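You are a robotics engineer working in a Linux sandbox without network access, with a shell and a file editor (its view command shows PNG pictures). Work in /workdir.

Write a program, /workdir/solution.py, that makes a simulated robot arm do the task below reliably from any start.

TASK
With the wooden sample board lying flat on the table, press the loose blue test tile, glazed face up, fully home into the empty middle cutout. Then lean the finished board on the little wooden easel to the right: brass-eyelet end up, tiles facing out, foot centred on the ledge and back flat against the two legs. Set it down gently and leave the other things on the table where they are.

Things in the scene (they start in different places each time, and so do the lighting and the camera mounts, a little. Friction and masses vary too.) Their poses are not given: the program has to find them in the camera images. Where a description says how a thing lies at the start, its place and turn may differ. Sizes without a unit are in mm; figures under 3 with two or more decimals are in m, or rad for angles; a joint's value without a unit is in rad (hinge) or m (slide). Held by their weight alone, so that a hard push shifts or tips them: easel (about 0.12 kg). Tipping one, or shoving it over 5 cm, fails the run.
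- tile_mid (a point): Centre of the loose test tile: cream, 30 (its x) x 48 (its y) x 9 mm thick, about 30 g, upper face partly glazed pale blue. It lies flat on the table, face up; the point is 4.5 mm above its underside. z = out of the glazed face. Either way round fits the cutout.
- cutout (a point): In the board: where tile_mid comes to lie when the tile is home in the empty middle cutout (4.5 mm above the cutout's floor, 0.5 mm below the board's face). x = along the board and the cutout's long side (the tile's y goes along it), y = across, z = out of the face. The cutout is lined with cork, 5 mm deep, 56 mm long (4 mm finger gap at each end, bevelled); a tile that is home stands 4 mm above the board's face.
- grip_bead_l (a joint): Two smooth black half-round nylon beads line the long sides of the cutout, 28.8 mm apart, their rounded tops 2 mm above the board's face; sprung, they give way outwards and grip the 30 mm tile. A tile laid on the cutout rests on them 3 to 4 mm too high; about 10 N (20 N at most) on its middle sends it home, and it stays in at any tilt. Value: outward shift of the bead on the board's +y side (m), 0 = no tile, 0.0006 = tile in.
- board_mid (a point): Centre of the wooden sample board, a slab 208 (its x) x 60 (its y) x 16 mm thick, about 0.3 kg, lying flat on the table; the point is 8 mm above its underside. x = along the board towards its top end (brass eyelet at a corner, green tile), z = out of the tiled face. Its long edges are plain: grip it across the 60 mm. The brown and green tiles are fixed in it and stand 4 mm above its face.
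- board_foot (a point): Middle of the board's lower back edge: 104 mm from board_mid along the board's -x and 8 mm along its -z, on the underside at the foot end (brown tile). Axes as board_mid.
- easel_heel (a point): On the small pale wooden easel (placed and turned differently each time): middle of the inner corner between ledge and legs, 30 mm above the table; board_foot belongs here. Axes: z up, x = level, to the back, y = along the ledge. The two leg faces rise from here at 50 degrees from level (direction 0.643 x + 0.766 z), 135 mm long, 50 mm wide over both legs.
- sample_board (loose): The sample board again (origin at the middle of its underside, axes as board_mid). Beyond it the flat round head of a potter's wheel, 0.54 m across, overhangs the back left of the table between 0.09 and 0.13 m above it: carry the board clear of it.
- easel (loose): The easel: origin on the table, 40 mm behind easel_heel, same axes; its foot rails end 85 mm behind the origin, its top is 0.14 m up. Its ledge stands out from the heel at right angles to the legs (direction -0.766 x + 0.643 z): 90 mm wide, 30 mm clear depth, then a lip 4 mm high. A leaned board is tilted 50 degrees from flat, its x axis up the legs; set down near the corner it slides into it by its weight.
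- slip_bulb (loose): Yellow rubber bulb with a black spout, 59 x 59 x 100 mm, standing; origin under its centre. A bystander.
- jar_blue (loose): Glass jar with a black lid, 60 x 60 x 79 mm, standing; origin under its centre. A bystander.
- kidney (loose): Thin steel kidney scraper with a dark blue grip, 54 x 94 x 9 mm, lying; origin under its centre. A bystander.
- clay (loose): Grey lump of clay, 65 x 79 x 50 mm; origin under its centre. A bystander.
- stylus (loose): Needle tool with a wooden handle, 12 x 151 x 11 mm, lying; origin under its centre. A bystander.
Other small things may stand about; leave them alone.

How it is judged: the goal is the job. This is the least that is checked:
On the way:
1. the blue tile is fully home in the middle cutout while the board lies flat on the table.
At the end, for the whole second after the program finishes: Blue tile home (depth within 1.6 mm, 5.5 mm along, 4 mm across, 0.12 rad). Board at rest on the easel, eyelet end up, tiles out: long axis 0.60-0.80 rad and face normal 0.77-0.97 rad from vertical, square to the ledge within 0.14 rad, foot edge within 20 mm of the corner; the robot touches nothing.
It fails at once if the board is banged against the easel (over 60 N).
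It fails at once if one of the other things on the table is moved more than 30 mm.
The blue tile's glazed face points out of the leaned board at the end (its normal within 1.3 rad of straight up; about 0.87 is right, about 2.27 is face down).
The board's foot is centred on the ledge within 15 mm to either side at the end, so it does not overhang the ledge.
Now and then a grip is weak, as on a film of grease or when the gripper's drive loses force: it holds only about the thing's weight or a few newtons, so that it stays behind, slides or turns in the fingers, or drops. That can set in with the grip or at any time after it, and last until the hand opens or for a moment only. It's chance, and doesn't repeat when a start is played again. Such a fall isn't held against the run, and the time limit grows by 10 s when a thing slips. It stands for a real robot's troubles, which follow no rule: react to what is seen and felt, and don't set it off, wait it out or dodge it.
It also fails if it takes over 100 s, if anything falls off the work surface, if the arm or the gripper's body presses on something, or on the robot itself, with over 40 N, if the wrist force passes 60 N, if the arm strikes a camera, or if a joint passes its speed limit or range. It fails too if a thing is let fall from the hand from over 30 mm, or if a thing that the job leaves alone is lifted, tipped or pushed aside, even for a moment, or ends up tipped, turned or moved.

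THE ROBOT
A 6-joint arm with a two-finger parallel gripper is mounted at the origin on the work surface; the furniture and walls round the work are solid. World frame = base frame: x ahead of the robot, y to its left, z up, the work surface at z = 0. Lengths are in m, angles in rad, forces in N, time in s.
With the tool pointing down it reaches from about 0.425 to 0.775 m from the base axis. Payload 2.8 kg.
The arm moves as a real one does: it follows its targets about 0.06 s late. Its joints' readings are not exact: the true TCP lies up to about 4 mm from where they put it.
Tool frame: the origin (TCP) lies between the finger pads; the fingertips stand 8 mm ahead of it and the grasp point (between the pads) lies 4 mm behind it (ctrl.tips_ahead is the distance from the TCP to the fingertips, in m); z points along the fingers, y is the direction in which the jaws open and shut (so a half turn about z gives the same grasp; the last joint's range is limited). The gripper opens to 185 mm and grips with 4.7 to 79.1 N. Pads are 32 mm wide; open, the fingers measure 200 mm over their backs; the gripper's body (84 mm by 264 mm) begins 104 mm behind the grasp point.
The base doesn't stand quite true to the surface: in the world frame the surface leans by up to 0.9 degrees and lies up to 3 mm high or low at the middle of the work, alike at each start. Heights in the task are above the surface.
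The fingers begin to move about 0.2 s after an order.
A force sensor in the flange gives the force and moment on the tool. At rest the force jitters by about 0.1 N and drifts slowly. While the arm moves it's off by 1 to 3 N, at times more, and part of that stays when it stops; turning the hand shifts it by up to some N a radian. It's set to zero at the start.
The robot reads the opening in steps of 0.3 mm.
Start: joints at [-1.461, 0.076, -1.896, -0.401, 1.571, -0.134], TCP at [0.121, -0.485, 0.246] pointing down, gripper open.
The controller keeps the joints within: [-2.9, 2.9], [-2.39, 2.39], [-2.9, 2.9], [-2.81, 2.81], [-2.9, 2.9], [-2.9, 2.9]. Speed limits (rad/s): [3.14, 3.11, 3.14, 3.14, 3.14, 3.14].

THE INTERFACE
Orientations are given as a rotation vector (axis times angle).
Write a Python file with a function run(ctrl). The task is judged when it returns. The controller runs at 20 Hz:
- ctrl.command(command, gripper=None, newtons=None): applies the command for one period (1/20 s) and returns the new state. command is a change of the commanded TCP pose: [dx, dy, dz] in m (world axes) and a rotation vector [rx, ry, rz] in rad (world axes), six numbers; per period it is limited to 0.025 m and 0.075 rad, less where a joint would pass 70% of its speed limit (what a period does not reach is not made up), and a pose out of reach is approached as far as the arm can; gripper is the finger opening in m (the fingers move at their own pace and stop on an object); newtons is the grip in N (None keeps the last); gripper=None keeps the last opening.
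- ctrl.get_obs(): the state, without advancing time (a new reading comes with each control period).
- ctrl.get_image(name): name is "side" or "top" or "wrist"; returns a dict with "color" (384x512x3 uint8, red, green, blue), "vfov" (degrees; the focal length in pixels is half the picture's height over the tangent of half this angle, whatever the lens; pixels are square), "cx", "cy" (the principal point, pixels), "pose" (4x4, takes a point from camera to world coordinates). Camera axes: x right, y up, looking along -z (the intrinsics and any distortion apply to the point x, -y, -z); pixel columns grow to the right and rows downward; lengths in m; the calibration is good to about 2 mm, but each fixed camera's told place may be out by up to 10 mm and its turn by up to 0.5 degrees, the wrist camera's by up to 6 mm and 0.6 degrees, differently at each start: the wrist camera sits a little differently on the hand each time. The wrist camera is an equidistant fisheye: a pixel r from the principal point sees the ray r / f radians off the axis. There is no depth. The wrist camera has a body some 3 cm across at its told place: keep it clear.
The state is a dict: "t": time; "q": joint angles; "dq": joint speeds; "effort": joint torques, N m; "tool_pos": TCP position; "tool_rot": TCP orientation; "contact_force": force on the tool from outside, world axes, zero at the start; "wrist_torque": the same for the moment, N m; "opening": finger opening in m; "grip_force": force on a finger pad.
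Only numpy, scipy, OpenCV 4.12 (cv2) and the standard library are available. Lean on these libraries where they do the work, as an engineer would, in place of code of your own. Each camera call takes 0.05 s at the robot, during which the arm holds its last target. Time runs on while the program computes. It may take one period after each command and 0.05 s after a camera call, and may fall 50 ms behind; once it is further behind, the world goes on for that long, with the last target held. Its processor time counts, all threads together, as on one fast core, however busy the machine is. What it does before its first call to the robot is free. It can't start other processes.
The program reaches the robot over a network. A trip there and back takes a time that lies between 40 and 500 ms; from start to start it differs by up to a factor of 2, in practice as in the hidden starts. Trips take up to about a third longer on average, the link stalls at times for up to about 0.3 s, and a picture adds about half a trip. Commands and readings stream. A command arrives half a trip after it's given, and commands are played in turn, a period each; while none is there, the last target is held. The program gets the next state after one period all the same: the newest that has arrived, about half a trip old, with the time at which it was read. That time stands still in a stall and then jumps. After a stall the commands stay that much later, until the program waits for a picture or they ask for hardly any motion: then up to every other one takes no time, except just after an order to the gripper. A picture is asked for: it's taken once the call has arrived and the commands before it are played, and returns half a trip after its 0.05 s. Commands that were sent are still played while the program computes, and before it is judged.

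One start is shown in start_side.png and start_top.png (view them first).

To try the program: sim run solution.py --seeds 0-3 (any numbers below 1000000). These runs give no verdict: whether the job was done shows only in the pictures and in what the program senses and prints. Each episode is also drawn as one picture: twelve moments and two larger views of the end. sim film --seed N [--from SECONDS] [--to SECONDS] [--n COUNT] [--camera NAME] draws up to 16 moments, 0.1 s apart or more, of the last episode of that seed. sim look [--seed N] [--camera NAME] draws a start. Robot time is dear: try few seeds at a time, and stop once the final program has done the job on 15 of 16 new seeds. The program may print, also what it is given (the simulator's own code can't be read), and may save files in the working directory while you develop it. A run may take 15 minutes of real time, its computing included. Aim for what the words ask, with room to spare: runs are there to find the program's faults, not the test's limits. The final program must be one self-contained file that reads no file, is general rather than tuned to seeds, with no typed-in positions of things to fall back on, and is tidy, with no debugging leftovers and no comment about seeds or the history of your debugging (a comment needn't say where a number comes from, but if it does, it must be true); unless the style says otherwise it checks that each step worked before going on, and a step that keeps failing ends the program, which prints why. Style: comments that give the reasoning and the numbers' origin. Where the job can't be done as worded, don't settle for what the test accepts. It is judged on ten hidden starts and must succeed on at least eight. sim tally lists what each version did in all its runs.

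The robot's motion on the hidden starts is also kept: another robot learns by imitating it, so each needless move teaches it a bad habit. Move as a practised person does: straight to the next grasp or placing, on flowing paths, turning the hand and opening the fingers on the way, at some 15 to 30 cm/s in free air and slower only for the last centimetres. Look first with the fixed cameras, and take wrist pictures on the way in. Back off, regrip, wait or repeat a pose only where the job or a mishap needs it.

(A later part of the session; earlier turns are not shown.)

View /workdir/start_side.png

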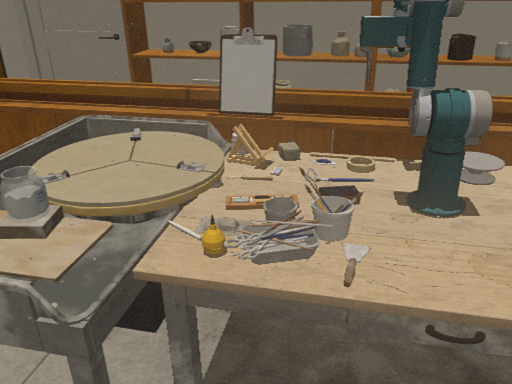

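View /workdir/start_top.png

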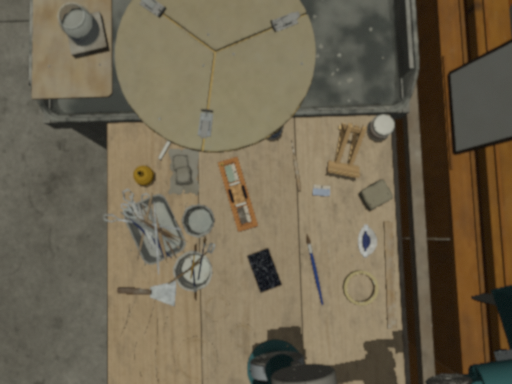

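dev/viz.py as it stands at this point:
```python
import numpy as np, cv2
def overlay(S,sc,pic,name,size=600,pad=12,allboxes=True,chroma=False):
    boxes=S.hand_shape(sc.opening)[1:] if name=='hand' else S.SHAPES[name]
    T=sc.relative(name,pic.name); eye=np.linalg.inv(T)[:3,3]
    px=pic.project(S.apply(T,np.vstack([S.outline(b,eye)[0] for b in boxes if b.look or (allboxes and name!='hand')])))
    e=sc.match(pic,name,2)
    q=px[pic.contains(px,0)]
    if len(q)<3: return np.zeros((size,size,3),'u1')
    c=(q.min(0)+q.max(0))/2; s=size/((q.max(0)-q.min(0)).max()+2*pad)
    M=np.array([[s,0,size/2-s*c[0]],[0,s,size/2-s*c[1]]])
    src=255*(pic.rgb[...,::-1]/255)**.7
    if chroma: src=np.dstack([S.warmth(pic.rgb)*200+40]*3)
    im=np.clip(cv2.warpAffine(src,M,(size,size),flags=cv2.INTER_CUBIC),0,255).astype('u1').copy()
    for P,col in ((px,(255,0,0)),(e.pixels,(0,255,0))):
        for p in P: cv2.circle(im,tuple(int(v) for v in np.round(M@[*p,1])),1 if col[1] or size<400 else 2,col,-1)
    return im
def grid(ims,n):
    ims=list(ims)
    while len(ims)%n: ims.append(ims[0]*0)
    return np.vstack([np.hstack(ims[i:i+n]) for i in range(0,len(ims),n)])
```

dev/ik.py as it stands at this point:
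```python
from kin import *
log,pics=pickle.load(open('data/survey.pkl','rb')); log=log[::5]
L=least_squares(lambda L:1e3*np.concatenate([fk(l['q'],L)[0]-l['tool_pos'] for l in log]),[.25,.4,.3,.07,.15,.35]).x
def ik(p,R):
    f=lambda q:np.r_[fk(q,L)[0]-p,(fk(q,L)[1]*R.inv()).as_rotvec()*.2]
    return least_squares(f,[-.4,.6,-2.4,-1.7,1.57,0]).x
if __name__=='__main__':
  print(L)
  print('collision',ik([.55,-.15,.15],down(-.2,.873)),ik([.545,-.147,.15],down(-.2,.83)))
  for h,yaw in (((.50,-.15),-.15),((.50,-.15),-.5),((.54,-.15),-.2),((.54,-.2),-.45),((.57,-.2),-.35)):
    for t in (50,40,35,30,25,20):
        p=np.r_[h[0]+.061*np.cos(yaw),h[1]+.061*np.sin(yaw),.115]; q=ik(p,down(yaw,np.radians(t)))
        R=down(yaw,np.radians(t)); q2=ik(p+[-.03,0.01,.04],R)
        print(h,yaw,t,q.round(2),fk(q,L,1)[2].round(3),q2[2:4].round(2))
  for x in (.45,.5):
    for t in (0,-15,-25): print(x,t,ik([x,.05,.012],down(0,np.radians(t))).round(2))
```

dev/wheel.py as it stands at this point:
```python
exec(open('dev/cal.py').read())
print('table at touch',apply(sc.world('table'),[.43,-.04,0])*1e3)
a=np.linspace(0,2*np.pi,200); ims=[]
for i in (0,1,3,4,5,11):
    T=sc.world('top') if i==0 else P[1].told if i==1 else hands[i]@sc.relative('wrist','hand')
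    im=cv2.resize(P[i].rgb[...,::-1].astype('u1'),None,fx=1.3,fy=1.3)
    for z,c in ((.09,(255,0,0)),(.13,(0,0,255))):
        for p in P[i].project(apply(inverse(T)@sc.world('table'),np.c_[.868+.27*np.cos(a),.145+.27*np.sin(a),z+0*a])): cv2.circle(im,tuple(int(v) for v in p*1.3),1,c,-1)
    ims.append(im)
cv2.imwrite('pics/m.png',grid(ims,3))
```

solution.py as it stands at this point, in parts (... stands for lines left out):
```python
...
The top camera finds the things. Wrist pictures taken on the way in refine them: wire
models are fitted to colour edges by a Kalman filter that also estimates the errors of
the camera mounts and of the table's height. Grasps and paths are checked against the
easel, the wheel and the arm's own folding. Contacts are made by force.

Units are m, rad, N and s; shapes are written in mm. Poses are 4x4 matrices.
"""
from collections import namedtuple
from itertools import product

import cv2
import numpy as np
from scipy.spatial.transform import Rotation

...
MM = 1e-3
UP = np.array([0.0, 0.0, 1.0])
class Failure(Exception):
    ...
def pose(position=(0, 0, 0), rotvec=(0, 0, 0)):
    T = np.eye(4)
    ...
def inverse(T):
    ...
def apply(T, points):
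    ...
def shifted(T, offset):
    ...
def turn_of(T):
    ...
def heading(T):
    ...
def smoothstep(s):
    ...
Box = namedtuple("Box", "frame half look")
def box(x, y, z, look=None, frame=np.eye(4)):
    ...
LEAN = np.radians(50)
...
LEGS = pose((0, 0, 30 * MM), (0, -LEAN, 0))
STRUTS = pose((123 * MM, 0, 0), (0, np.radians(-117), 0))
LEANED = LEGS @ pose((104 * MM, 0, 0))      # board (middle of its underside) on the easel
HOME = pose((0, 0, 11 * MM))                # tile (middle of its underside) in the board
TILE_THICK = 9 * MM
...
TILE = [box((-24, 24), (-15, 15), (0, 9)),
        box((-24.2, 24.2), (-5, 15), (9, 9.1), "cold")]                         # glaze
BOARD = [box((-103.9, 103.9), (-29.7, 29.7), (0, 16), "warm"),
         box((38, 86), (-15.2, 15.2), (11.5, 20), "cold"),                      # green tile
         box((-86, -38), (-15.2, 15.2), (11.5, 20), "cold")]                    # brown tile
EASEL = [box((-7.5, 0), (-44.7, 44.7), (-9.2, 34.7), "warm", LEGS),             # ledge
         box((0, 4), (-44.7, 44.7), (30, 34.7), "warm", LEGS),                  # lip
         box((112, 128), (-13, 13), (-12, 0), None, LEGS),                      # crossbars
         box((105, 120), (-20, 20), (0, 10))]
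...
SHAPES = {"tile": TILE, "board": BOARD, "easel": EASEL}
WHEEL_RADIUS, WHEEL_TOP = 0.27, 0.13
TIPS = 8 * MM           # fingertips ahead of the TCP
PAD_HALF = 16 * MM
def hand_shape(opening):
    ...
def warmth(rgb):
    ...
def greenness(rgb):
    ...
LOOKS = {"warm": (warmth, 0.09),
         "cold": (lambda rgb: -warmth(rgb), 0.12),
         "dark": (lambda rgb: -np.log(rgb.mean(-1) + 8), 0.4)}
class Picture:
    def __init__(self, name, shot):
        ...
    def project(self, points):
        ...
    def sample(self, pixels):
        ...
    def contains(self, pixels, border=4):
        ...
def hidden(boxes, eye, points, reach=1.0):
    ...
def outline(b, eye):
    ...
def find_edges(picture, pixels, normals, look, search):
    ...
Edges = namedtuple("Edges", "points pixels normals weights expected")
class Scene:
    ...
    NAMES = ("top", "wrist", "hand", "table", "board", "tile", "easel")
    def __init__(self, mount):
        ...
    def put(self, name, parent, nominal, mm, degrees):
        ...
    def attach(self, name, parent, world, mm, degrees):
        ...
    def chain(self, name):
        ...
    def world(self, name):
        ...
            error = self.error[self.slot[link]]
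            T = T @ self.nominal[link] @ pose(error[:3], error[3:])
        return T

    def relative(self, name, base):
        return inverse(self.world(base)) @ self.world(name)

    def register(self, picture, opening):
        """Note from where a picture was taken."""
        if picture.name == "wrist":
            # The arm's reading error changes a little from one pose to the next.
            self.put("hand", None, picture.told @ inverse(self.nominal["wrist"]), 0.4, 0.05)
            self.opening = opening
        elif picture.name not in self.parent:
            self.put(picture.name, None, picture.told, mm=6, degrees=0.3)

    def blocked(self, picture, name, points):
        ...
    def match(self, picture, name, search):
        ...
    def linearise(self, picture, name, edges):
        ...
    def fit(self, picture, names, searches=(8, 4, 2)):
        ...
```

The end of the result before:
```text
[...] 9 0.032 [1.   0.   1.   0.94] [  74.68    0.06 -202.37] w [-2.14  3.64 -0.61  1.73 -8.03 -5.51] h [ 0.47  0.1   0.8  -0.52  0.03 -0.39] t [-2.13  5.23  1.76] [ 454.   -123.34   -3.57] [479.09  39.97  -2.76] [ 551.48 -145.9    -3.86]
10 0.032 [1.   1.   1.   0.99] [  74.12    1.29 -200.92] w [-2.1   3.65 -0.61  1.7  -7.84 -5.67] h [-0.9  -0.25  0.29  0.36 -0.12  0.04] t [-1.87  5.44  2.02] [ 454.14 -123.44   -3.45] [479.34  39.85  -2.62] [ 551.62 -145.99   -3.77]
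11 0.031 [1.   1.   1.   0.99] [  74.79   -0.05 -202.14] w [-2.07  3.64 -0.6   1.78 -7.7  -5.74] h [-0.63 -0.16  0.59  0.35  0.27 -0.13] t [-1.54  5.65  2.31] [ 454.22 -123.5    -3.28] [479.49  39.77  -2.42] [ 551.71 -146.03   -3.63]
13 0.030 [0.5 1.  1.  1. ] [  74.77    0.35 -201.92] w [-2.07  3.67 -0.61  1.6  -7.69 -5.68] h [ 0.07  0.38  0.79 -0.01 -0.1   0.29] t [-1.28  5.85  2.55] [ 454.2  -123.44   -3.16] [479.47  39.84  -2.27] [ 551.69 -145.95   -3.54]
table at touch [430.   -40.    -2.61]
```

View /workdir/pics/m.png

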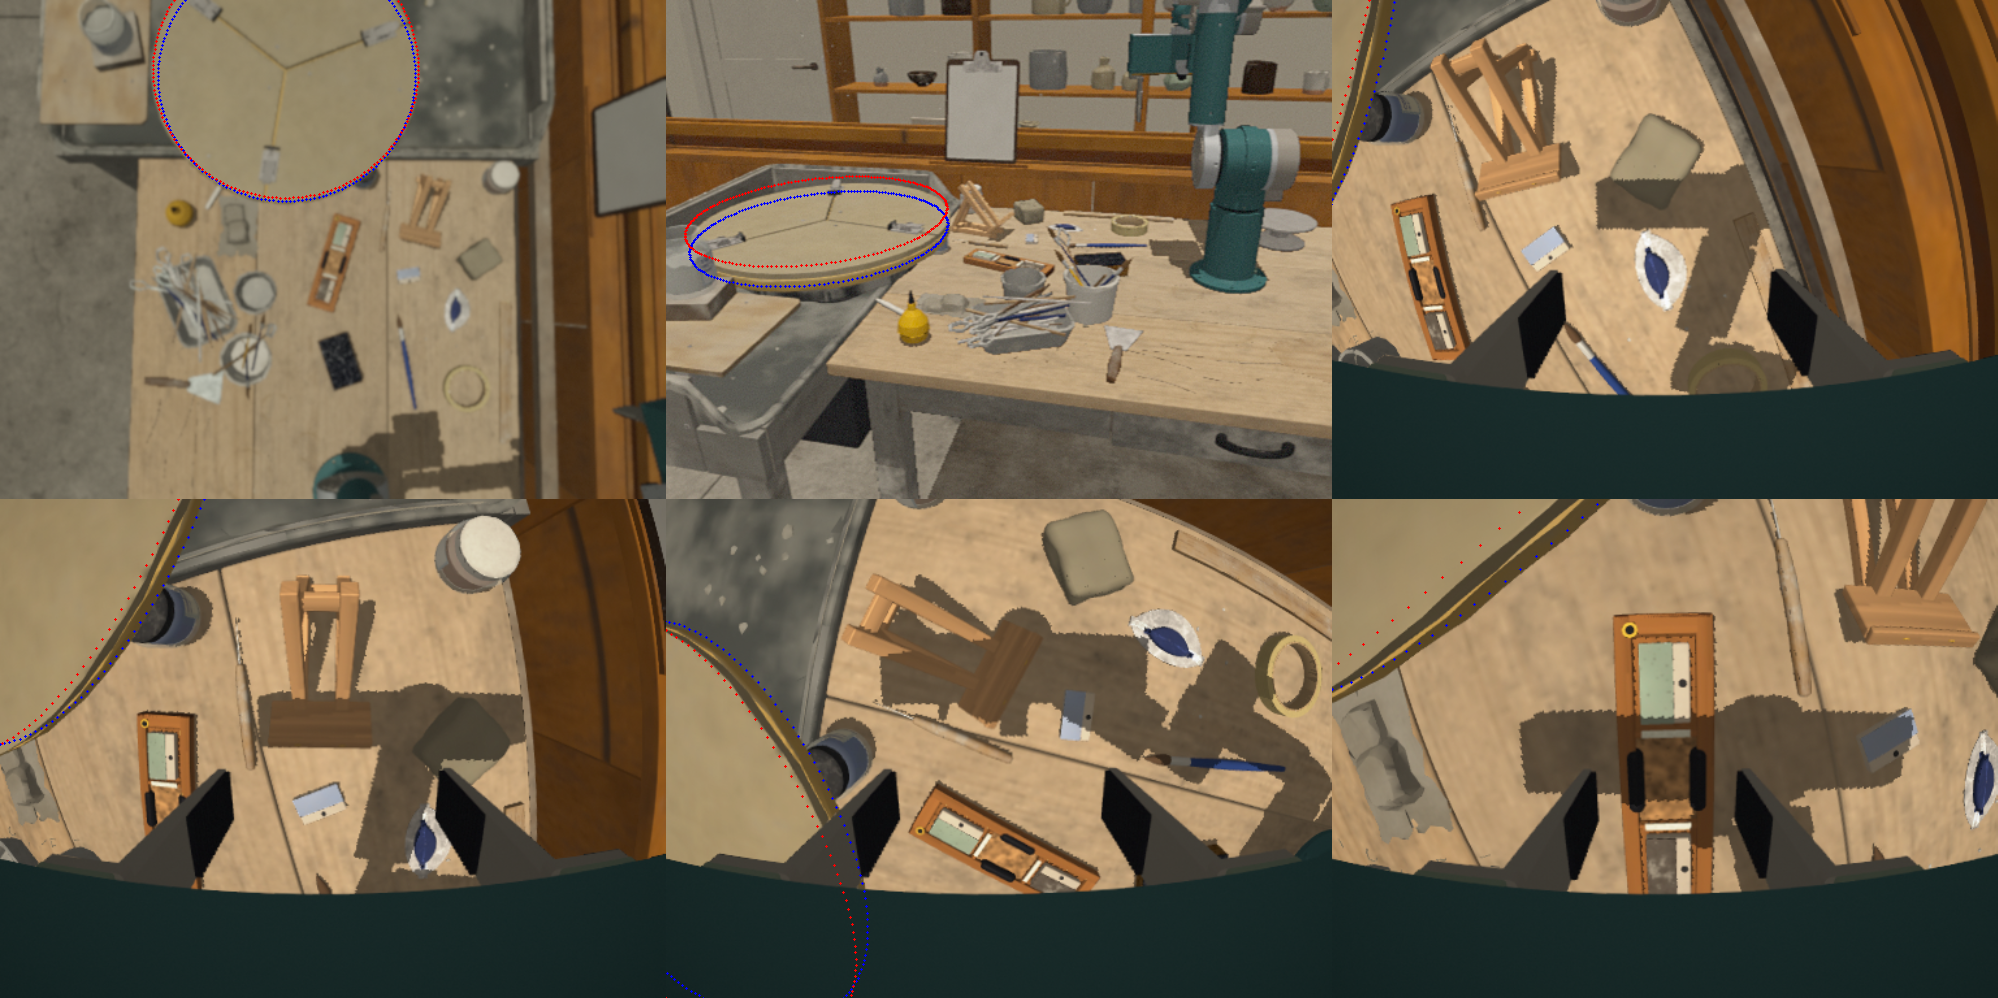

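```bash
cd /workdir; sed -i 's/^from collections import namedtuple/from collections import namedtuple\nfrom copy import deepcopy/' dev/p1_base.py
python3 - <<'E'
s=open('dev/p3_vision.py').read()
s=s.replace('''    def register(self''','''    def target(self, name):
        """A thing's pose by the arm's readings, as they were at the last wrist picture."""
        return self.nominal["hand"] @ self.relative(name, "hand")

    def register(self''').replace('0.4, 0.05)','0.7, 0.05)')
s=s.rstrip()+'''

    def find(self, picture, name, guesses, searches):
        """Adopt the guess (arguments for `put`) that fits best; False if none fits."""
        best, best_support = None, 0.6
        for guess in guesses:
            trial = deepcopy(self)
            trial.put(name, *guess)
            support = trial.fit(picture, [name], searches)[name]
            if support > best_support:
                best, best_support = trial, support
            if support > 0.85:
                break
        if best is not None:
            vars(self).update(vars(best))
        return best is not None


'''
open('dev/p3_vision.py','w').write(s)
E
cat > dev/p4_detect.py <<'E'
# ---------------------------------------------------------------- first guesses

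Blob = namedtuple("Blob", "centre yaw length width area mask")


def lying(x, y, yaw, z=0.0):
    return pose((x, y, z), (0, 0, yaw))


class PlanView:
    """A picture resampled as a map of the table, in which things are picked by colour."""

    CELL = 2 * MM

    def __init__(self, scene, picture, height):
        self.scene, self.picture = scene, picture
        self.to_camera = scene.relative("table", picture.name)
        x, y = np.mgrid[0.2:0.8:self.CELL, -0.4:0.4:self.CELL]      # ahead of the arm
        self.grid = np.dstack([x, y, np.full_like(x, height)])
        pixels = picture.project(apply(self.to_camera, self.grid))
        self.rgb = picture.sample(pixels)
        self.valid = picture.contains(pixels)
        # Colours are taken relative to the table's, which cancels the light's tint.
        woody = self.valid & (warmth(self.rgb) > 0.2)
        self.table = np.median(self.rgb[woody][::7], axis=0)
        self.warmth = warmth(self.rgb) - warmth(self.table)

    def colours(self, T, points_mm):
        points = apply(self.to_camera @ T, np.array(points_mm) * MM)
        return self.picture.sample(self.picture.project(points)[None])[0]

    def blobs(self, mask, lengths_mm, widths_mm):
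        count, labels, stats, _ = cv2.connectedComponentsWithStats(np.uint8(mask & self.valid))
        for label in range(1, count):
            if stats[label, cv2.CC_STAT_AREA] < 60:
                continue
            inside = labels == label
            centre, (a, b), angle = cv2.minAreaRect(np.float32(self.grid[inside][:, :2] / MM))
            length, width = max(a, b), min(a, b)
            if lengths_mm[0] < length < lengths_mm[1] and widths_mm[0] < width < widths_mm[1]:
                yield Blob(np.array(centre) * MM, np.radians(angle + 90 * (b > a)),
                           length, width, inside.sum(), inside)

    def boards(self):
        """The warmest wood on the table; its top end has the greener tile."""
        for level in (0.45, 0.3):
            for blob in self.blobs(self.warmth > level, (150, 260), (45, 100)):
                ways = [lying(*blob.centre, blob.yaw + flip) for flip in (0, np.pi)]
                yield max(ways, key=lambda T: greenness(
                    self.colours(T, [(x, 4, 20) for x in range(46, 80, 4)])).mean())

    def tiles(self, z=0.0):
        """A pale blue patch of 48 x 20 mm, with the cream strip and its hole on one side."""
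        def strip_likeness(T):
            rgb = self.colours(T, [(x, -10.5, 9) for x in (0, -7, 7, -13, 13, -19, 19)])
            return np.log((rgb[1:3].mean() + 4) / (rgb[0].mean() + 4)) - warmth(rgb).mean()

        pale = self.rgb[..., 2] > 0.4 * self.table[2]       # true of it even in shadow
        found = []
        for level in (0.25, 0.4, 0.55):
            for blob in self.blobs(pale & (self.warmth < -level), (34, 58), (12, 32)):
                red, green, blue = np.log(np.median(self.rgb[blob.mask], axis=0) / self.table)
                # The glaze's colour ratios over the table's, as measured in pictures.
                off_colour = np.hypot(blue - green - 0.38, green - red - 0.23)
                if off_colour < 0.22:
                    ways = [lying(*blob.centre, blob.yaw + flip, z) @ pose((0, -5 * MM, 0))
                            for flip in (0, np.pi)]
                    misfit = off_colour + np.hypot(blob.length - 47, blob.width - 20) / 50
                    found.append((misfit, max(ways, key=strip_likeness)))
        return [T for _, T in sorted(found, key=lambda item: item[0])]

    def easels(self):
        """Wood a little warmer than the table; its turn is the one that covers most of it."""
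        timber = np.array([b.frame[:3, 3] + s * b.half.max() * b.frame[:3, b.half.argmax()]
                           for b in EASEL if b.look for s in np.linspace(-0.9, 0.9, 7)])
        eye = inverse(self.to_camera)[:3, 3]
        middle = timber.mean(0)
        for level in (0.16, 0.24, 0.1):
            for blob in self.blobs(self.warmth > level, (130, 200), (75, 135)):
                spot = self.grid[blob.mask].mean(0)
                spot += (eye - spot) * (middle[2] - spot[2]) / (eye[2] - spot[2])
                ways = [lying(*spot[:2], yaw) @ pose((along - middle[0], 0, 0))
                        for yaw in np.arange(-np.pi, np.pi, 0.1) for along in (0, 12 * MM)]
                enough = warmth(self.table) + 0.3
                yield max(ways, key=lambda T: np.minimum(
                    warmth(self.colours(T, timber / MM)), enough).mean())

    def wheel(self):
        """Centre of the circle of the wheel's size that has most edge along it."""
        x, y = np.mgrid[0.3:1.3:4 * MM, -0.4:0.7:4 * MM]
        # The visible rim is halfway through the heights that the task gives.
        grid = np.dstack([x, y, np.full_like(x, (WHEEL_BOTTOM + WHEEL_TOP) / 2)])
        rgb = self.picture.sample(self.picture.project(apply(self.to_camera, grid)))
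        edges = sum(np.hypot(*np.gradient(cv2.GaussianBlur(channel, (0, 0), 1)))
                    for channel in (warmth(rgb), 2 * greenness(rgb)))
        radius = round(WHEEL_RADIUS / (4 * MM))
        ring = cv2.circle(np.zeros((2 * radius + 3,) * 2, np.float32), (radius + 1,) * 2,
                          radius, 1, 2)
        votes = cv2.filter2D(np.minimum(edges, 0.03), -1, ring, borderType=cv2.BORDER_CONSTANT)
        votes -= cv2.GaussianBlur(votes, (0, 0), 6)     # clutter votes broadly, a rim sharply
        return grid[np.unravel_index(votes.argmax(), votes.shape)][:2]


def on_table(guesses):
    """Guesses for `Scene.find` of a thing that stands or lies square on the table."""
    return (("table", T, (15, 15, 0), (0, 0, 10)) for T in guesses)


def survey(scene, top):
    """Find everything in the top camera's picture."""
    scene.register(top, None)
    view = PlanView(scene, top, 12 * MM)
    scene.wheel = view.wheel()
    for name, guesses in (("board", view.boards), ("easel", view.easels), ("tile", view.tiles)):
        if not scene.find(top, name, on_table(guesses()), (4, 2)):
            raise Failure(f"the top camera does not show the {name}")


E
sed -i 's/^WHEEL_RADIUS, WHEEL_TOP = .*/WHEEL_RADIUS, WHEEL_BOTTOM, WHEEL_TOP = 0.27, 0.09, 0.13/' dev/p2_shapes.py
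cat dev/p[0-9]_*.py > solution.py
mkdir -p looks; for s in 0 1 2 3 4 5; do cp pics/look_$((s+1)).png looks/$s.png; done; for s in $(seq 6 29); do cp pics/look_$((s+2)).png looks/$s.png; done
for s in $(seq 30 89); do f=$(sim look --seed $s --camera top | cut -d' ' -f2); mv $f looks/$s.png; done
cat > dev/det.py <<'E'
# detection on `sim look` pictures; their camera pose is recovered by registering the fixed furniture to the calibrated picture
import pickle,time,sys,glob
sys.path.insert(0,'.')
import solution as S
from solution import *
from viz import *
np.set_printoptions(precision=3,suppress=True,linewidth=200)
log,shots=pickle.load(open('data/survey.pkl','rb')); ref=shots[0]
def g(a):
    l=np.log(a.astype('f4').mean(2)+10); return cv2.GaussianBlur(l,(0,0),2)-cv2.GaussianBlur(l,(0,0),12)
mask=np.zeros((384,512),'u1'); mask[100:340,60:420]=1; mask[120:250,205:400]=0
ims=[];out={}
for s in range(90):
    im=cv2.imread('looks/%d.png'%s)[...,::-1]
    d,_=cv2.phaseCorrelate(g(ref['color']),g(im),cv2.createHanningWindow((512,384),cv2.CV_32F))
    r=cv2.matchTemplate(g(im),g(ref['color'])[90:340,60:430],cv2.TM_CCOEFF_NORMED); l=cv2.minMaxLoc(r)[3]
    W=np.float32([[1,0,l[0]-60],[0,1,l[1]-90]])
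    try: _,W=cv2.findTransformECC(g(ref['color']),g(im),W,cv2.MOTION_AFFINE,(3,40,1e-4),mask,1)
    except cv2.error: pass
    im=cv2.warpAffine(im,W,(512,384),flags=cv2.INTER_CUBIC|cv2.WARP_INVERSE_MAP,borderMode=cv2.BORDER_REPLICATE)
    p=Picture('top',dict(ref,color=im)); sc=Scene(np.eye(4)); t=time.time()
    try: survey(sc,p)
    except Failure as e: print(s,e); continue
    t=time.time()-t; out[s]=sc
    v=PlanView(sc,p,.012); c=np.log(v.colours(sc.relative('tile','table'),[(0,5,9),(8,5,9)]).mean(0)/v.table)
    print(s,'%.2f'%t,sc.wheel,*[np.r_[sc.world(n)[:2,3],heading(sc.world(n))] for n in SHAPES],np.array(list(deepcopy(sc).fit(p,list(SHAPES),(2,)).values())).round(2),np.diff(c).round(2))
    ims.append(overlay(S,sc,p,'tile',130,10))
cv2.imwrite('pics/m.png',grid(ims,13)); pickle.dump(out,open('data/scenes.pkl','wb'))
E
python3 dev/det.py
```

View /workdir/pics/m.png

```text
0 0.06 [0.876 0.136] [ 0.459 -0.125 -1.412] [ 0.487  0.037 -0.294] [ 0.555 -0.15  -0.242] [1.   0.92 0.96] [0.15 0.28]
1 0.06 [0.876 0.144] [ 0.471 -0.16   1.578] [0.496 0.038 0.268] [ 0.572 -0.147 -0.34 ] [1.   0.91 0.95] [0.14 0.29]
2 0.06 [0.876 0.144] [ 0.526 -0.138  0.988] [ 0.481  0.043 -0.248] [ 0.574 -0.168 -0.433] [1.   0.9  0.97] [0.15 0.28]
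3 0.06 [0.876 0.144] [ 0.402 -0.141 -0.236] [0.494 0.098 0.048] [ 0.553 -0.185 -0.409] [1.   0.91 0.95] [0.15 0.27]
4 0.07 [0.876 0.14 ] [ 0.444 -0.191  1.026] [ 0.504  0.048 -0.256] [ 0.568 -0.211 -0.413] [0.87 0.91 0.94] [0.13 0.26]
5 0.07 [0.88 0.14] [ 0.417 -0.085  0.124] [ 0.498  0.071 -0.134] [ 0.475 -0.176 -0.447] [0.63 0.91 0.88] [0.14 0.21]
6 0.06 [0.876 0.144] [ 0.457 -0.149  1.281] [ 0.489  0.07  -0.073] [ 0.554 -0.148 -0.354] [1.   0.91 0.96] [0.15 0.26]
7 0.06 [0.872 0.14 ] [ 0.421 -0.149 -1.628] [ 0.496  0.061 -0.168] [ 0.498 -0.187 -0.226] [1.   0.9  0.96] [0.17 0.29]
8 0.09 [0.88  0.136] [0.302 0.248 2.765] [0.497 0.009 0.166] [ 0.577 -0.215 -0.358] [0.68 0.91 0.93] [0.15 0.31]
9 0.06 [0.88 0.14] [ 0.449 -0.128  1.326] [0.503 0.087 0.162] [ 0.501 -0.158 -0.187] [1.   0.91 0.98] [0.16 0.28]
10 0.06 [0.876 0.14 ] [ 0.456 -0.137 -0.167] [0.483 0.111 0.191] [ 0.514 -0.157 -0.301] [1.   0.94 0.94] [0.13 0.27]
11 0.06 [0.876 0.136] [ 0.478 -0.151 -1.184] [ 0.507  0.033 -0.29 ] [ 0.576 -0.174 -0.412] [1.   0.91 0.95] [0.14 0.29]
12 0.06 [0.876 0.14 ] [ 0.438 -0.097  0.893] [ 0.499  0.025 -0.086] [ 0.506 -0.141 -0.339] [1.   0.91 0.96] [0.16 0.27]
13 0.05 [0.876 0.144] [ 0.594 -0.073 -2.62 ] [ 0.5    0.079 -0.14 ] [ 0.535 -0.161 -0.458] [1.   0.92 0.95] [0.14 0.27]
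14 0.05 [0.88 0.14] [ 0.54  -0.07  -1.777] [0.499 0.039 0.21 ] [ 0.454 -0.194 -0.238] [1.   0.91 0.89] [0.13 0.28]
15 0.06 [0.88  0.144] [ 0.454 -0.165 -1.586] [0.487 0.036 0.171] [ 0.563 -0.194 -0.189] [0.63 0.91 0.9 ] [0.13 0.26]
16 0.08 [0.876 0.14 ] [ 0.417 -0.133 -0.046] [ 0.478  0.057 -0.171] [ 0.492 -0.186 -0.25 ] [0.97 0.91 0.94] [0.15 0.27]
17 0.06 [0.872 0.14 ] [ 0.417 -0.134 -2.991] [ 0.51   0.018 -0.082] [ 0.543 -0.204 -0.283] [1.   0.91 0.94] [0.16 0.25]
18 0.06 [0.88 0.14] [ 0.484 -0.112 -1.361] [ 0.499  0.034 -0.248] [ 0.56  -0.148 -0.289] [1.   0.94 0.95] [0.15 0.28]
19 0.06 [0.876 0.14 ] [ 0.536 -0.094  2.891] [ 0.518  0.022 -0.265] [ 0.465 -0.146 -0.304] [1.   0.91 0.96] [0.16 0.27]
20 0.07 [0.876 0.14 ] [ 0.449 -0.183  0.064] [ 0.505  0.048 -0.188] [ 0.561 -0.213 -0.182] [1.   0.89 0.84] [0.11 0.26]
21 0.06 [0.876 0.14 ] [ 0.659 -0.133  3.001] [ 0.504  0.035 -0.245] [ 0.495 -0.169 -0.426] [1.   0.91 0.93] [0.16 0.27]
22 0.08 [0.876 0.14 ] [ 0.441 -0.098  1.593] [0.497 0.091 0.092] [ 0.514 -0.152 -0.209] [0.74 0.91 0.86] [0.14 0.27]
23 0.06 [0.876 0.14 ] [ 0.427 -0.105 -0.614] [ 0.514  0.031 -0.238] [ 0.482 -0.167 -0.393] [1.   0.89 0.96] [0.14 0.29]
24 0.06 [0.876 0.144] [ 0.499 -0.091 -0.355] [0.478 0.073 0.003] [ 0.546 -0.141 -0.434] [0.63 0.94 0.96] [0.1  0.25]
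25 0.07 [0.876 0.136] [ 0.439 -0.185  2.758] [ 0.492 -0.004 -0.087] [ 0.544 -0.236 -0.221] [1.   0.91 0.8 ] [0.1  0.27]
26 0.06 [0.876 0.144] [ 0.473 -0.104 -1.042] [0.487 0.047 0.126] [ 0.542 -0.143 -0.401] [1.   0.91 0.96] [0.16 0.26]
27 0.06 [0.876 0.14 ] [ 0.481 -0.144 -0.258] [ 0.495  0.043 -0.105] [ 0.579 -0.176 -0.395] [1.   0.91 0.95] [0.17 0.27]
28 0.06 [0.876 0.14 ] [ 0.48  -0.187 -3.101] [ 0.512  0.036 -0.284] [ 0.574 -0.216 -0.179] [1.   0.91 0.94] [0.16 0.27]
29 0.06 [0.876 0.14 ] [ 0.497 -0.136  2.489] [0.495 0.022 0.241] [ 0.57  -0.163 -0.253] [1.   0.94 0.93] [0.15 0.28]
30 0.05 [0.88 0.14] [ 0.466 -0.075 -0.976] [0.474 0.026 0.048] [ 0.5   -0.186 -0.427] [1.   0.91 0.94] [0.16 0.28]
31 0.07 [0.876 0.136] [ 0.483 -0.156  2.24 ] [0.504 0.037 0.282] [ 0.551 -0.199 -0.47 ] [1.   0.9  0.95] [0.15 0.27]
32 0.07 [0.876 0.14 ] [ 0.541 -0.216  2.654] [ 0.5    0.017 -0.112] [ 0.515 -0.142 -0.269] [0.63 0.91 0.97] [0.13 0.22]
33 0.07 [0.876 0.144] [ 0.415 -0.178 -3.054] [ 0.493  0.059 -0.14 ] [ 0.569 -0.21  -0.281] [1.   0.91 0.93] [0.16 0.27]
34 0.06 [0.876 0.144] [ 0.446 -0.163  2.313] [0.471 0.052 0.092] [ 0.574 -0.202 -0.193] [0.97 0.91 0.87] [0.14 0.27]
35 0.06 [0.876 0.14 ] [ 0.49  -0.08  -0.055] [0.474 0.064 0.259] [ 0.534 -0.181 -0.205] [1.   0.91 0.89] [0.15 0.25]
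36 0.09 [0.88 0.14] [ 0.409 -0.168 -0.698] [ 0.497  0.012 -0.064] [ 0.57  -0.203 -0.198] [0.63 0.91 0.94] [0.15 0.21]
37 0.07 [0.876 0.14 ] [ 0.51  -0.105 -2.621] [0.492 0.066 0.119] [ 0.573 -0.125 -0.447] [0.97 0.91 0.99] [0.17 0.28]
38 0.06 [0.876 0.144] [ 0.463 -0.184 -0.019] [ 0.51   0.005 -0.189] [ 0.55  -0.166 -0.433] [1.   0.91 0.95] [0.16 0.27]
39 0.09 [0.88  0.144] [ 0.559 -0.082 -2.859] [ 0.497  0.066 -0.109] [ 0.576 -0.149 -0.387] [1.   0.91 0.94] [0.15 0.26]
40 0.06 [0.88  0.144] [ 0.416 -0.145 -2.335] [ 0.493  0.066 -0.262] [ 0.533 -0.187 -0.353] [1.   0.91 0.9 ] [0.15 0.26]
41 the top camera does not show the board
42 0.06 [0.88  0.144] [ 0.529 -0.188 -2.012] [0.502 0.086 0.116] [ 0.459 -0.058 -0.217] [1.   0.91 0.98] [0.15 0.27]
43 0.10 [0.876 0.14 ] [ 0.507 -0.149  1.641] [0.5   0.061 0.2  ] [ 0.558 -0.193 -0.345] [0.97 0.91 0.96] [0.15 0.28]
44 0.06 [0.876 0.14 ] [ 0.427 -0.095  1.145] [0.463 0.041 0.278] [ 0.521 -0.133 -0.36 ] [1.   0.91 0.98] [0.15 0.29]
45 0.06 [0.876 0.14 ] [ 0.447 -0.078 -0.581] [0.511 0.033 0.185] [ 0.513 -0.154 -0.277] [1.   0.91 0.96] [0.14 0.29]
46 0.07 [0.88  0.136] [ 0.45  -0.14   0.822] [0.506 0.026 0.108] [ 0.57 -0.14 -0.2 ] [1.   0.91 0.91] [0.16 0.29]
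47 0.07 [0.88  0.144] [ 0.432 -0.134 -0.367] [ 0.505  0.051 -0.233] [ 0.487 -0.166 -0.201] [1.   0.91 0.96] [0.17 0.29]
48 0.06 [0.876 0.14 ] [ 0.468 -0.131 -1.846] [0.485 0.089 0.113] [ 0.565 -0.119 -0.306] [1.   0.91 0.96] [0.16 0.26]
49 0.07 [0.876 0.14 ] [ 0.461 -0.106  2.204] [ 0.492  0.058 -0.04 ] [ 0.454 -0.195 -0.175] [1.   0.91 0.85] [0.17 0.27]
50 0.06 [0.876 0.14 ] [ 0.499 -0.109  0.46 ] [0.509 0.036 0.277] [ 0.507 -0.191 -0.284] [1.   0.9  0.92] [0.15 0.28]
51 0.09 [0.876 0.14 ] [ 0.456 -0.188 -2.17 ] [0.514 0.017 0.069] [ 0.572 -0.217 -0.356] [0.63 0.91 0.95] [0.16 0.23]
52 0.06 [0.876 0.14 ] [ 0.422 -0.095  0.845] [ 0.497  0.018 -0.297] [ 0.463 -0.153 -0.454] [1.   0.93 0.96] [0.15 0.27]
53 0.06 [0.88  0.144] [ 0.573 -0.115  2.748] [0.485 0.108 0.261] [ 0.561 -0.188 -0.247] [1.   0.91 0.93] [0.15 0.28]
54 0.07 [0.876 0.14 ] [ 0.504 -0.187  1.023] [0.502 0.002 0.283] [ 0.556 -0.217 -0.259] [1.  0.9 0.9] [0.14 0.26]
55 0.07 [0.876 0.132] [ 0.476 -0.068 -0.226] [ 0.5    0.073 -0.177] [ 0.497 -0.185 -0.187] [1.   0.91 0.94] [0.17 0.28]
56 0.06 [0.876 0.14 ] [ 0.425 -0.165  1.868] [0.499 0.046 0.162] [ 0.562 -0.155 -0.176] [1.   0.9  0.93] [0.14 0.27]
57 0.06 [0.88 0.14] [ 0.45  -0.217  2.03 ] [0.466 0.053 0.281] [ 0.533 -0.096 -0.201] [1.   0.91 0.95] [0.17 0.29]
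58 0.06 [0.876 0.14 ] [ 0.421 -0.107  2.371] [0.501 0.1   0.066] [ 0.476 -0.148 -0.392] [1.   0.91 0.95] [0.12 0.27]
59 0.07 [0.876 0.136] [ 0.404 -0.126 -1.1  ] [0.49  0.043 0.026] [ 0.517 -0.196 -0.198] [0.63 0.91 0.93] [0.15 0.21]
60 0.06 [0.876 0.144] [ 0.446 -0.16  -2.82 ] [0.513 0.014 0.294] [ 0.561 -0.19  -0.155] [1.   0.91 0.91] [0.16 0.27]
61 0.07 [0.876 0.14 ] [ 0.512 -0.13   0.995] [0.496 0.067 0.123] [ 0.556 -0.191 -0.177] [1.   0.91 0.93] [0.16 0.27]
62 0.07 [0.876 0.144] [ 0.485 -0.133 -0.29 ] [ 0.496  0.016 -0.125] [ 0.568 -0.194 -0.201] [0.97 0.91 0.93] [0.15 0.28]
63 0.06 [0.876 0.14 ] [ 0.417 -0.115  2.165] [0.503 0.038 0.068] [ 0.494 -0.144 -0.441] [1.   0.91 0.96] [0.16 0.25]
64 0.07 [0.876 0.144] [ 0.452 -0.103  1.269] [0.501 0.055 0.05 ] [ 0.521 -0.182 -0.337] [0.63 0.92 0.98] [0.13 0.25]
65 0.05 [0.876 0.14 ] [ 0.426 -0.189  1.591] [ 0.477  0.033 -0.164] [ 0.562 -0.158 -0.448] [1.   0.91 0.94] [0.15 0.27]
66 0.06 [0.876 0.144] [ 0.492 -0.126 -1.738] [0.502 0.066 0.077] [ 0.547 -0.182 -0.328] [1.   0.91 0.94] [0.15 0.27]
67 0.05 [0.876 0.148] [ 0.442 -0.138 -2.807] [ 0.479  0.096 -0.111] [ 0.573 -0.157 -0.336] [1.   0.91 0.93] [0.16 0.25]
68 0.05 [0.876 0.14 ] [ 0.436 -0.125  0.633] [0.491 0.067 0.075] [ 0.538 -0.116 -0.296] [1.   0.91 0.95] [0.12 0.27]
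69 0.05 [0.876 0.144] [ 0.442 -0.104 -0.215] [0.493 0.08  0.141] [ 0.537 -0.147 -0.327] [1.   0.91 0.95] [0.16 0.26]
70 0.05 [0.88  0.136] [ 0.44  -0.161  0.806] [0.499 0.05  0.272] [ 0.522 -0.187 -0.456] [1.   0.92 0.88] [0.15 0.25]
71 the top camera does not show the board
72 0.05 [0.876 0.14 ] [ 0.408 -0.142 -3.071] [0.501 0.085 0.204] [ 0.514 -0.161 -0.438] [1.   0.91 0.94] [0.13 0.27]
73 0.06 [0.876 0.136] [ 0.452 -0.088 -1.934] [ 0.484  0.063 -0.246] [ 0.541 -0.118 -0.364] [1.   0.91 0.95] [0.16 0.26]
74 0.05 [0.88 0.14] [ 0.483 -0.155  1.183] [0.505 0.052 0.099] [ 0.578 -0.184 -0.235] [1.   0.91 0.94] [0.13 0.29]
75 0.06 [0.876 0.136] [ 0.54  -0.107  0.14 ] [0.459 0.105 0.1  ] [ 0.472 -0.186 -0.188] [1.   0.91 0.93] [0.16 0.26]
76 0.07 [0.872 0.14 ] [ 0.528 -0.151 -0.137] [0.499 0.069 0.134] [ 0.561 -0.226 -0.172] [1.   0.91 0.86] [0.15 0.28]
77 0.05 [0.876 0.144] [ 0.421 -0.176  1.612] [ 0.499  0.06  -0.095] [ 0.558 -0.205 -0.42 ] [1.   0.91 0.88] [0.07 0.28]
78 0.05 [0.872 0.14 ] [ 0.547 -0.124 -3.136] [ 0.488 -0.001  0.197] [ 0.462 -0.186 -0.366] [1.   0.92 0.96] [0.16 0.23]
79 the top camera does not show the board
80 0.06 [0.876 0.136] [ 0.454 -0.132  2.69 ] [0.506 0.064 0.24 ] [ 0.52  -0.168 -0.394] [1.   0.91 0.94] [0.16 0.28]
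81 0.06 [0.88  0.144] [ 0.425 -0.106  0.271] [0.478 0.067 0.071] [ 0.485 -0.16  -0.42 ] [1.   0.89 0.93] [0.14 0.27]
82 0.07 [0.876 0.14 ] [ 0.462 -0.109 -1.95 ] [0.509 0.101 0.288] [ 0.55  -0.111 -0.371] [0.79 0.91 0.97] [0.14 0.26]
83 0.06 [0.876 0.14 ] [ 0.456 -0.171  1.227] [ 0.495  0.078 -0.104] [ 0.521 -0.172 -0.356] [0.97 0.91 0.98] [0.14 0.26]
84 0.06 [0.876 0.14 ] [ 0.472 -0.132 -2.023] [0.499 0.036 0.222] [ 0.534 -0.148 -0.375] [1.   0.9  0.96] [0.17 0.28]
85 0.06 [0.876 0.14 ] [ 0.421 -0.106 -2.548] [ 0.493  0.001 -0.021] [ 0.542 -0.197 -0.261] [1.   0.91 0.92] [0.16 0.26]
86 the top camera does not show the board
87 0.06 [0.876 0.144] [ 0.531 -0.22  -0.518] [ 0.496  0.084 -0.016] [ 0.539 -0.145 -0.356] [1.   0.91 0.95] [0.14 0.29]
88 0.05 [0.876 0.14 ] [ 0.42  -0.112 -0.377] [0.505 0.062 0.124] [ 0.498 -0.172 -0.266] [1.   0.91 0.95] [0.16 0.28]
89 0.06 [0.876 0.136] [ 0.443 -0.124  2.521] [ 0.503  0.048 -0.293] [ 0.559 -0.174 -0.263] [1.   0.91 0.94] [0.16 0.28]
```

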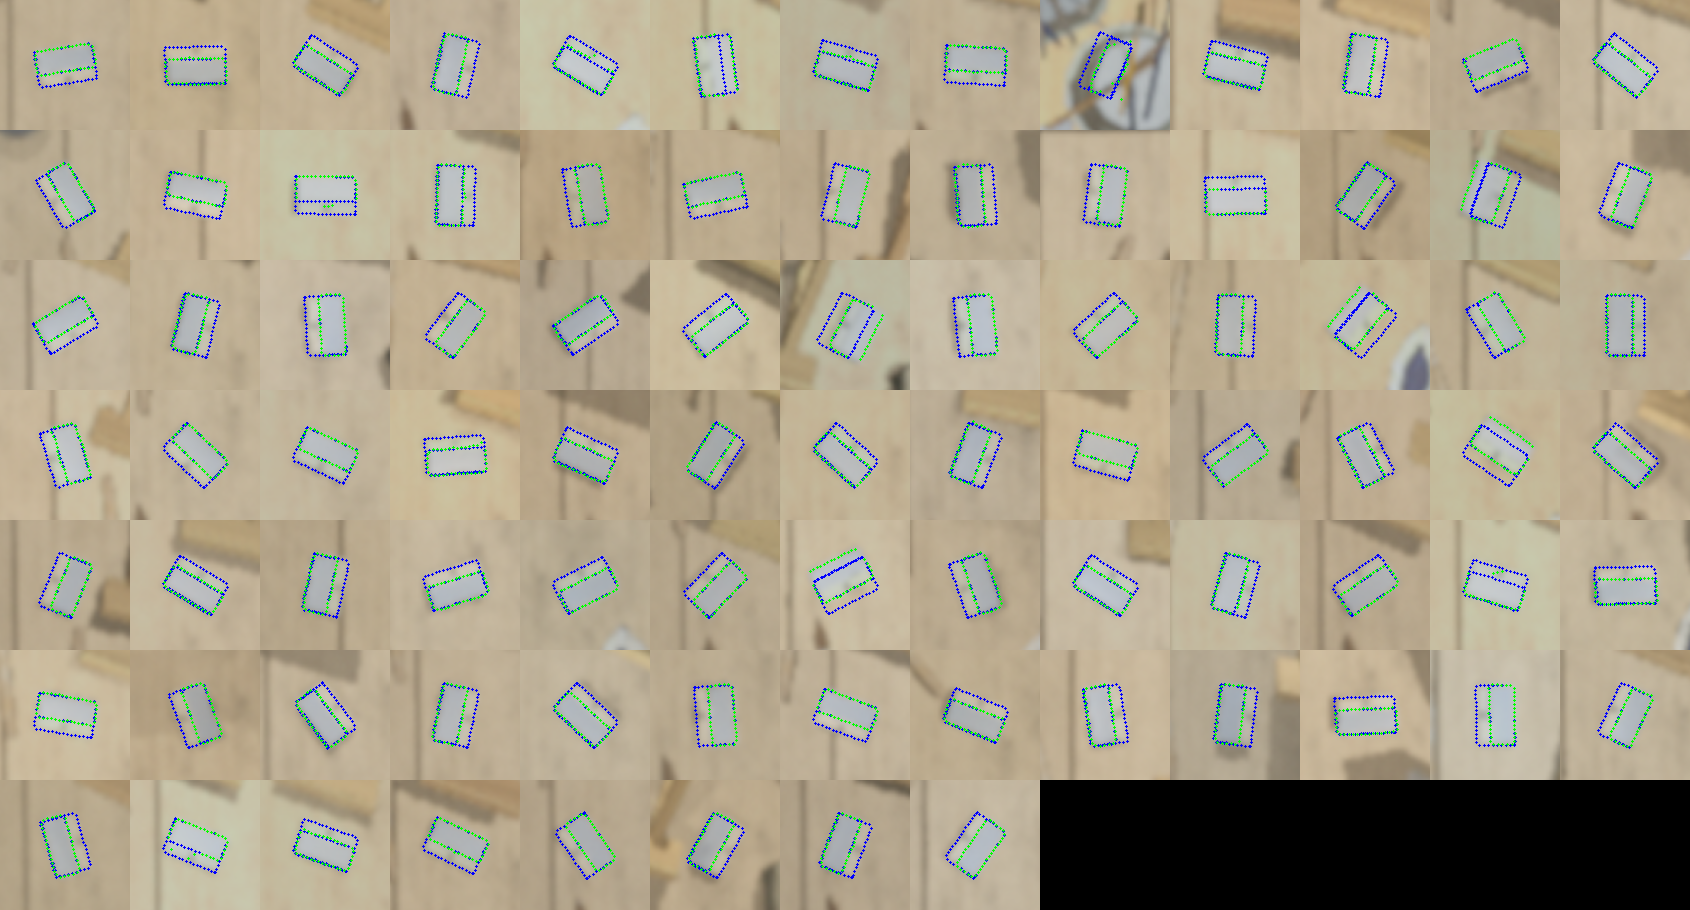

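```bash
cd /workdir; python3 -c "
import cv2,numpy as np
rows=[]
for ss in ((41,71,79,86),(8,36,25,51)):
  ims=[cv2.imread('looks/%d.png'%s)[100:280,170:400] for s in ss]
  def ch(i):
    l=np.log(i[...,::-1].astype('f4')+4); return np.clip(np.dstack([(l[...,2]-l[...,0])*200+150,(l[...,1]-l[...,2])*350,(l[...,0]-l[...,1])*500]),0,255).astype('u1')
  rows+=[np.hstack(ims),np.hstack([ch(i) for i in ims])]
  print([np.median(i[60:].reshape(-1,3),0) for i in ims])
cv2.imwrite('pics/m.png',cv2.resize(np.vstack(rows),None,fx=2,fy=2,interpolation=cv2.INTER_CUBIC))"
```

View /workdir/pics/m.png

```text
[array([108., 138., 158.]), array([106., 139., 159.]), array([102., 132., 151.]), array([101., 130., 148.])]
[array([122., 162., 181.]), array([115., 151., 172.]), array([111., 142., 161.]), array([118., 154., 174.])]
```

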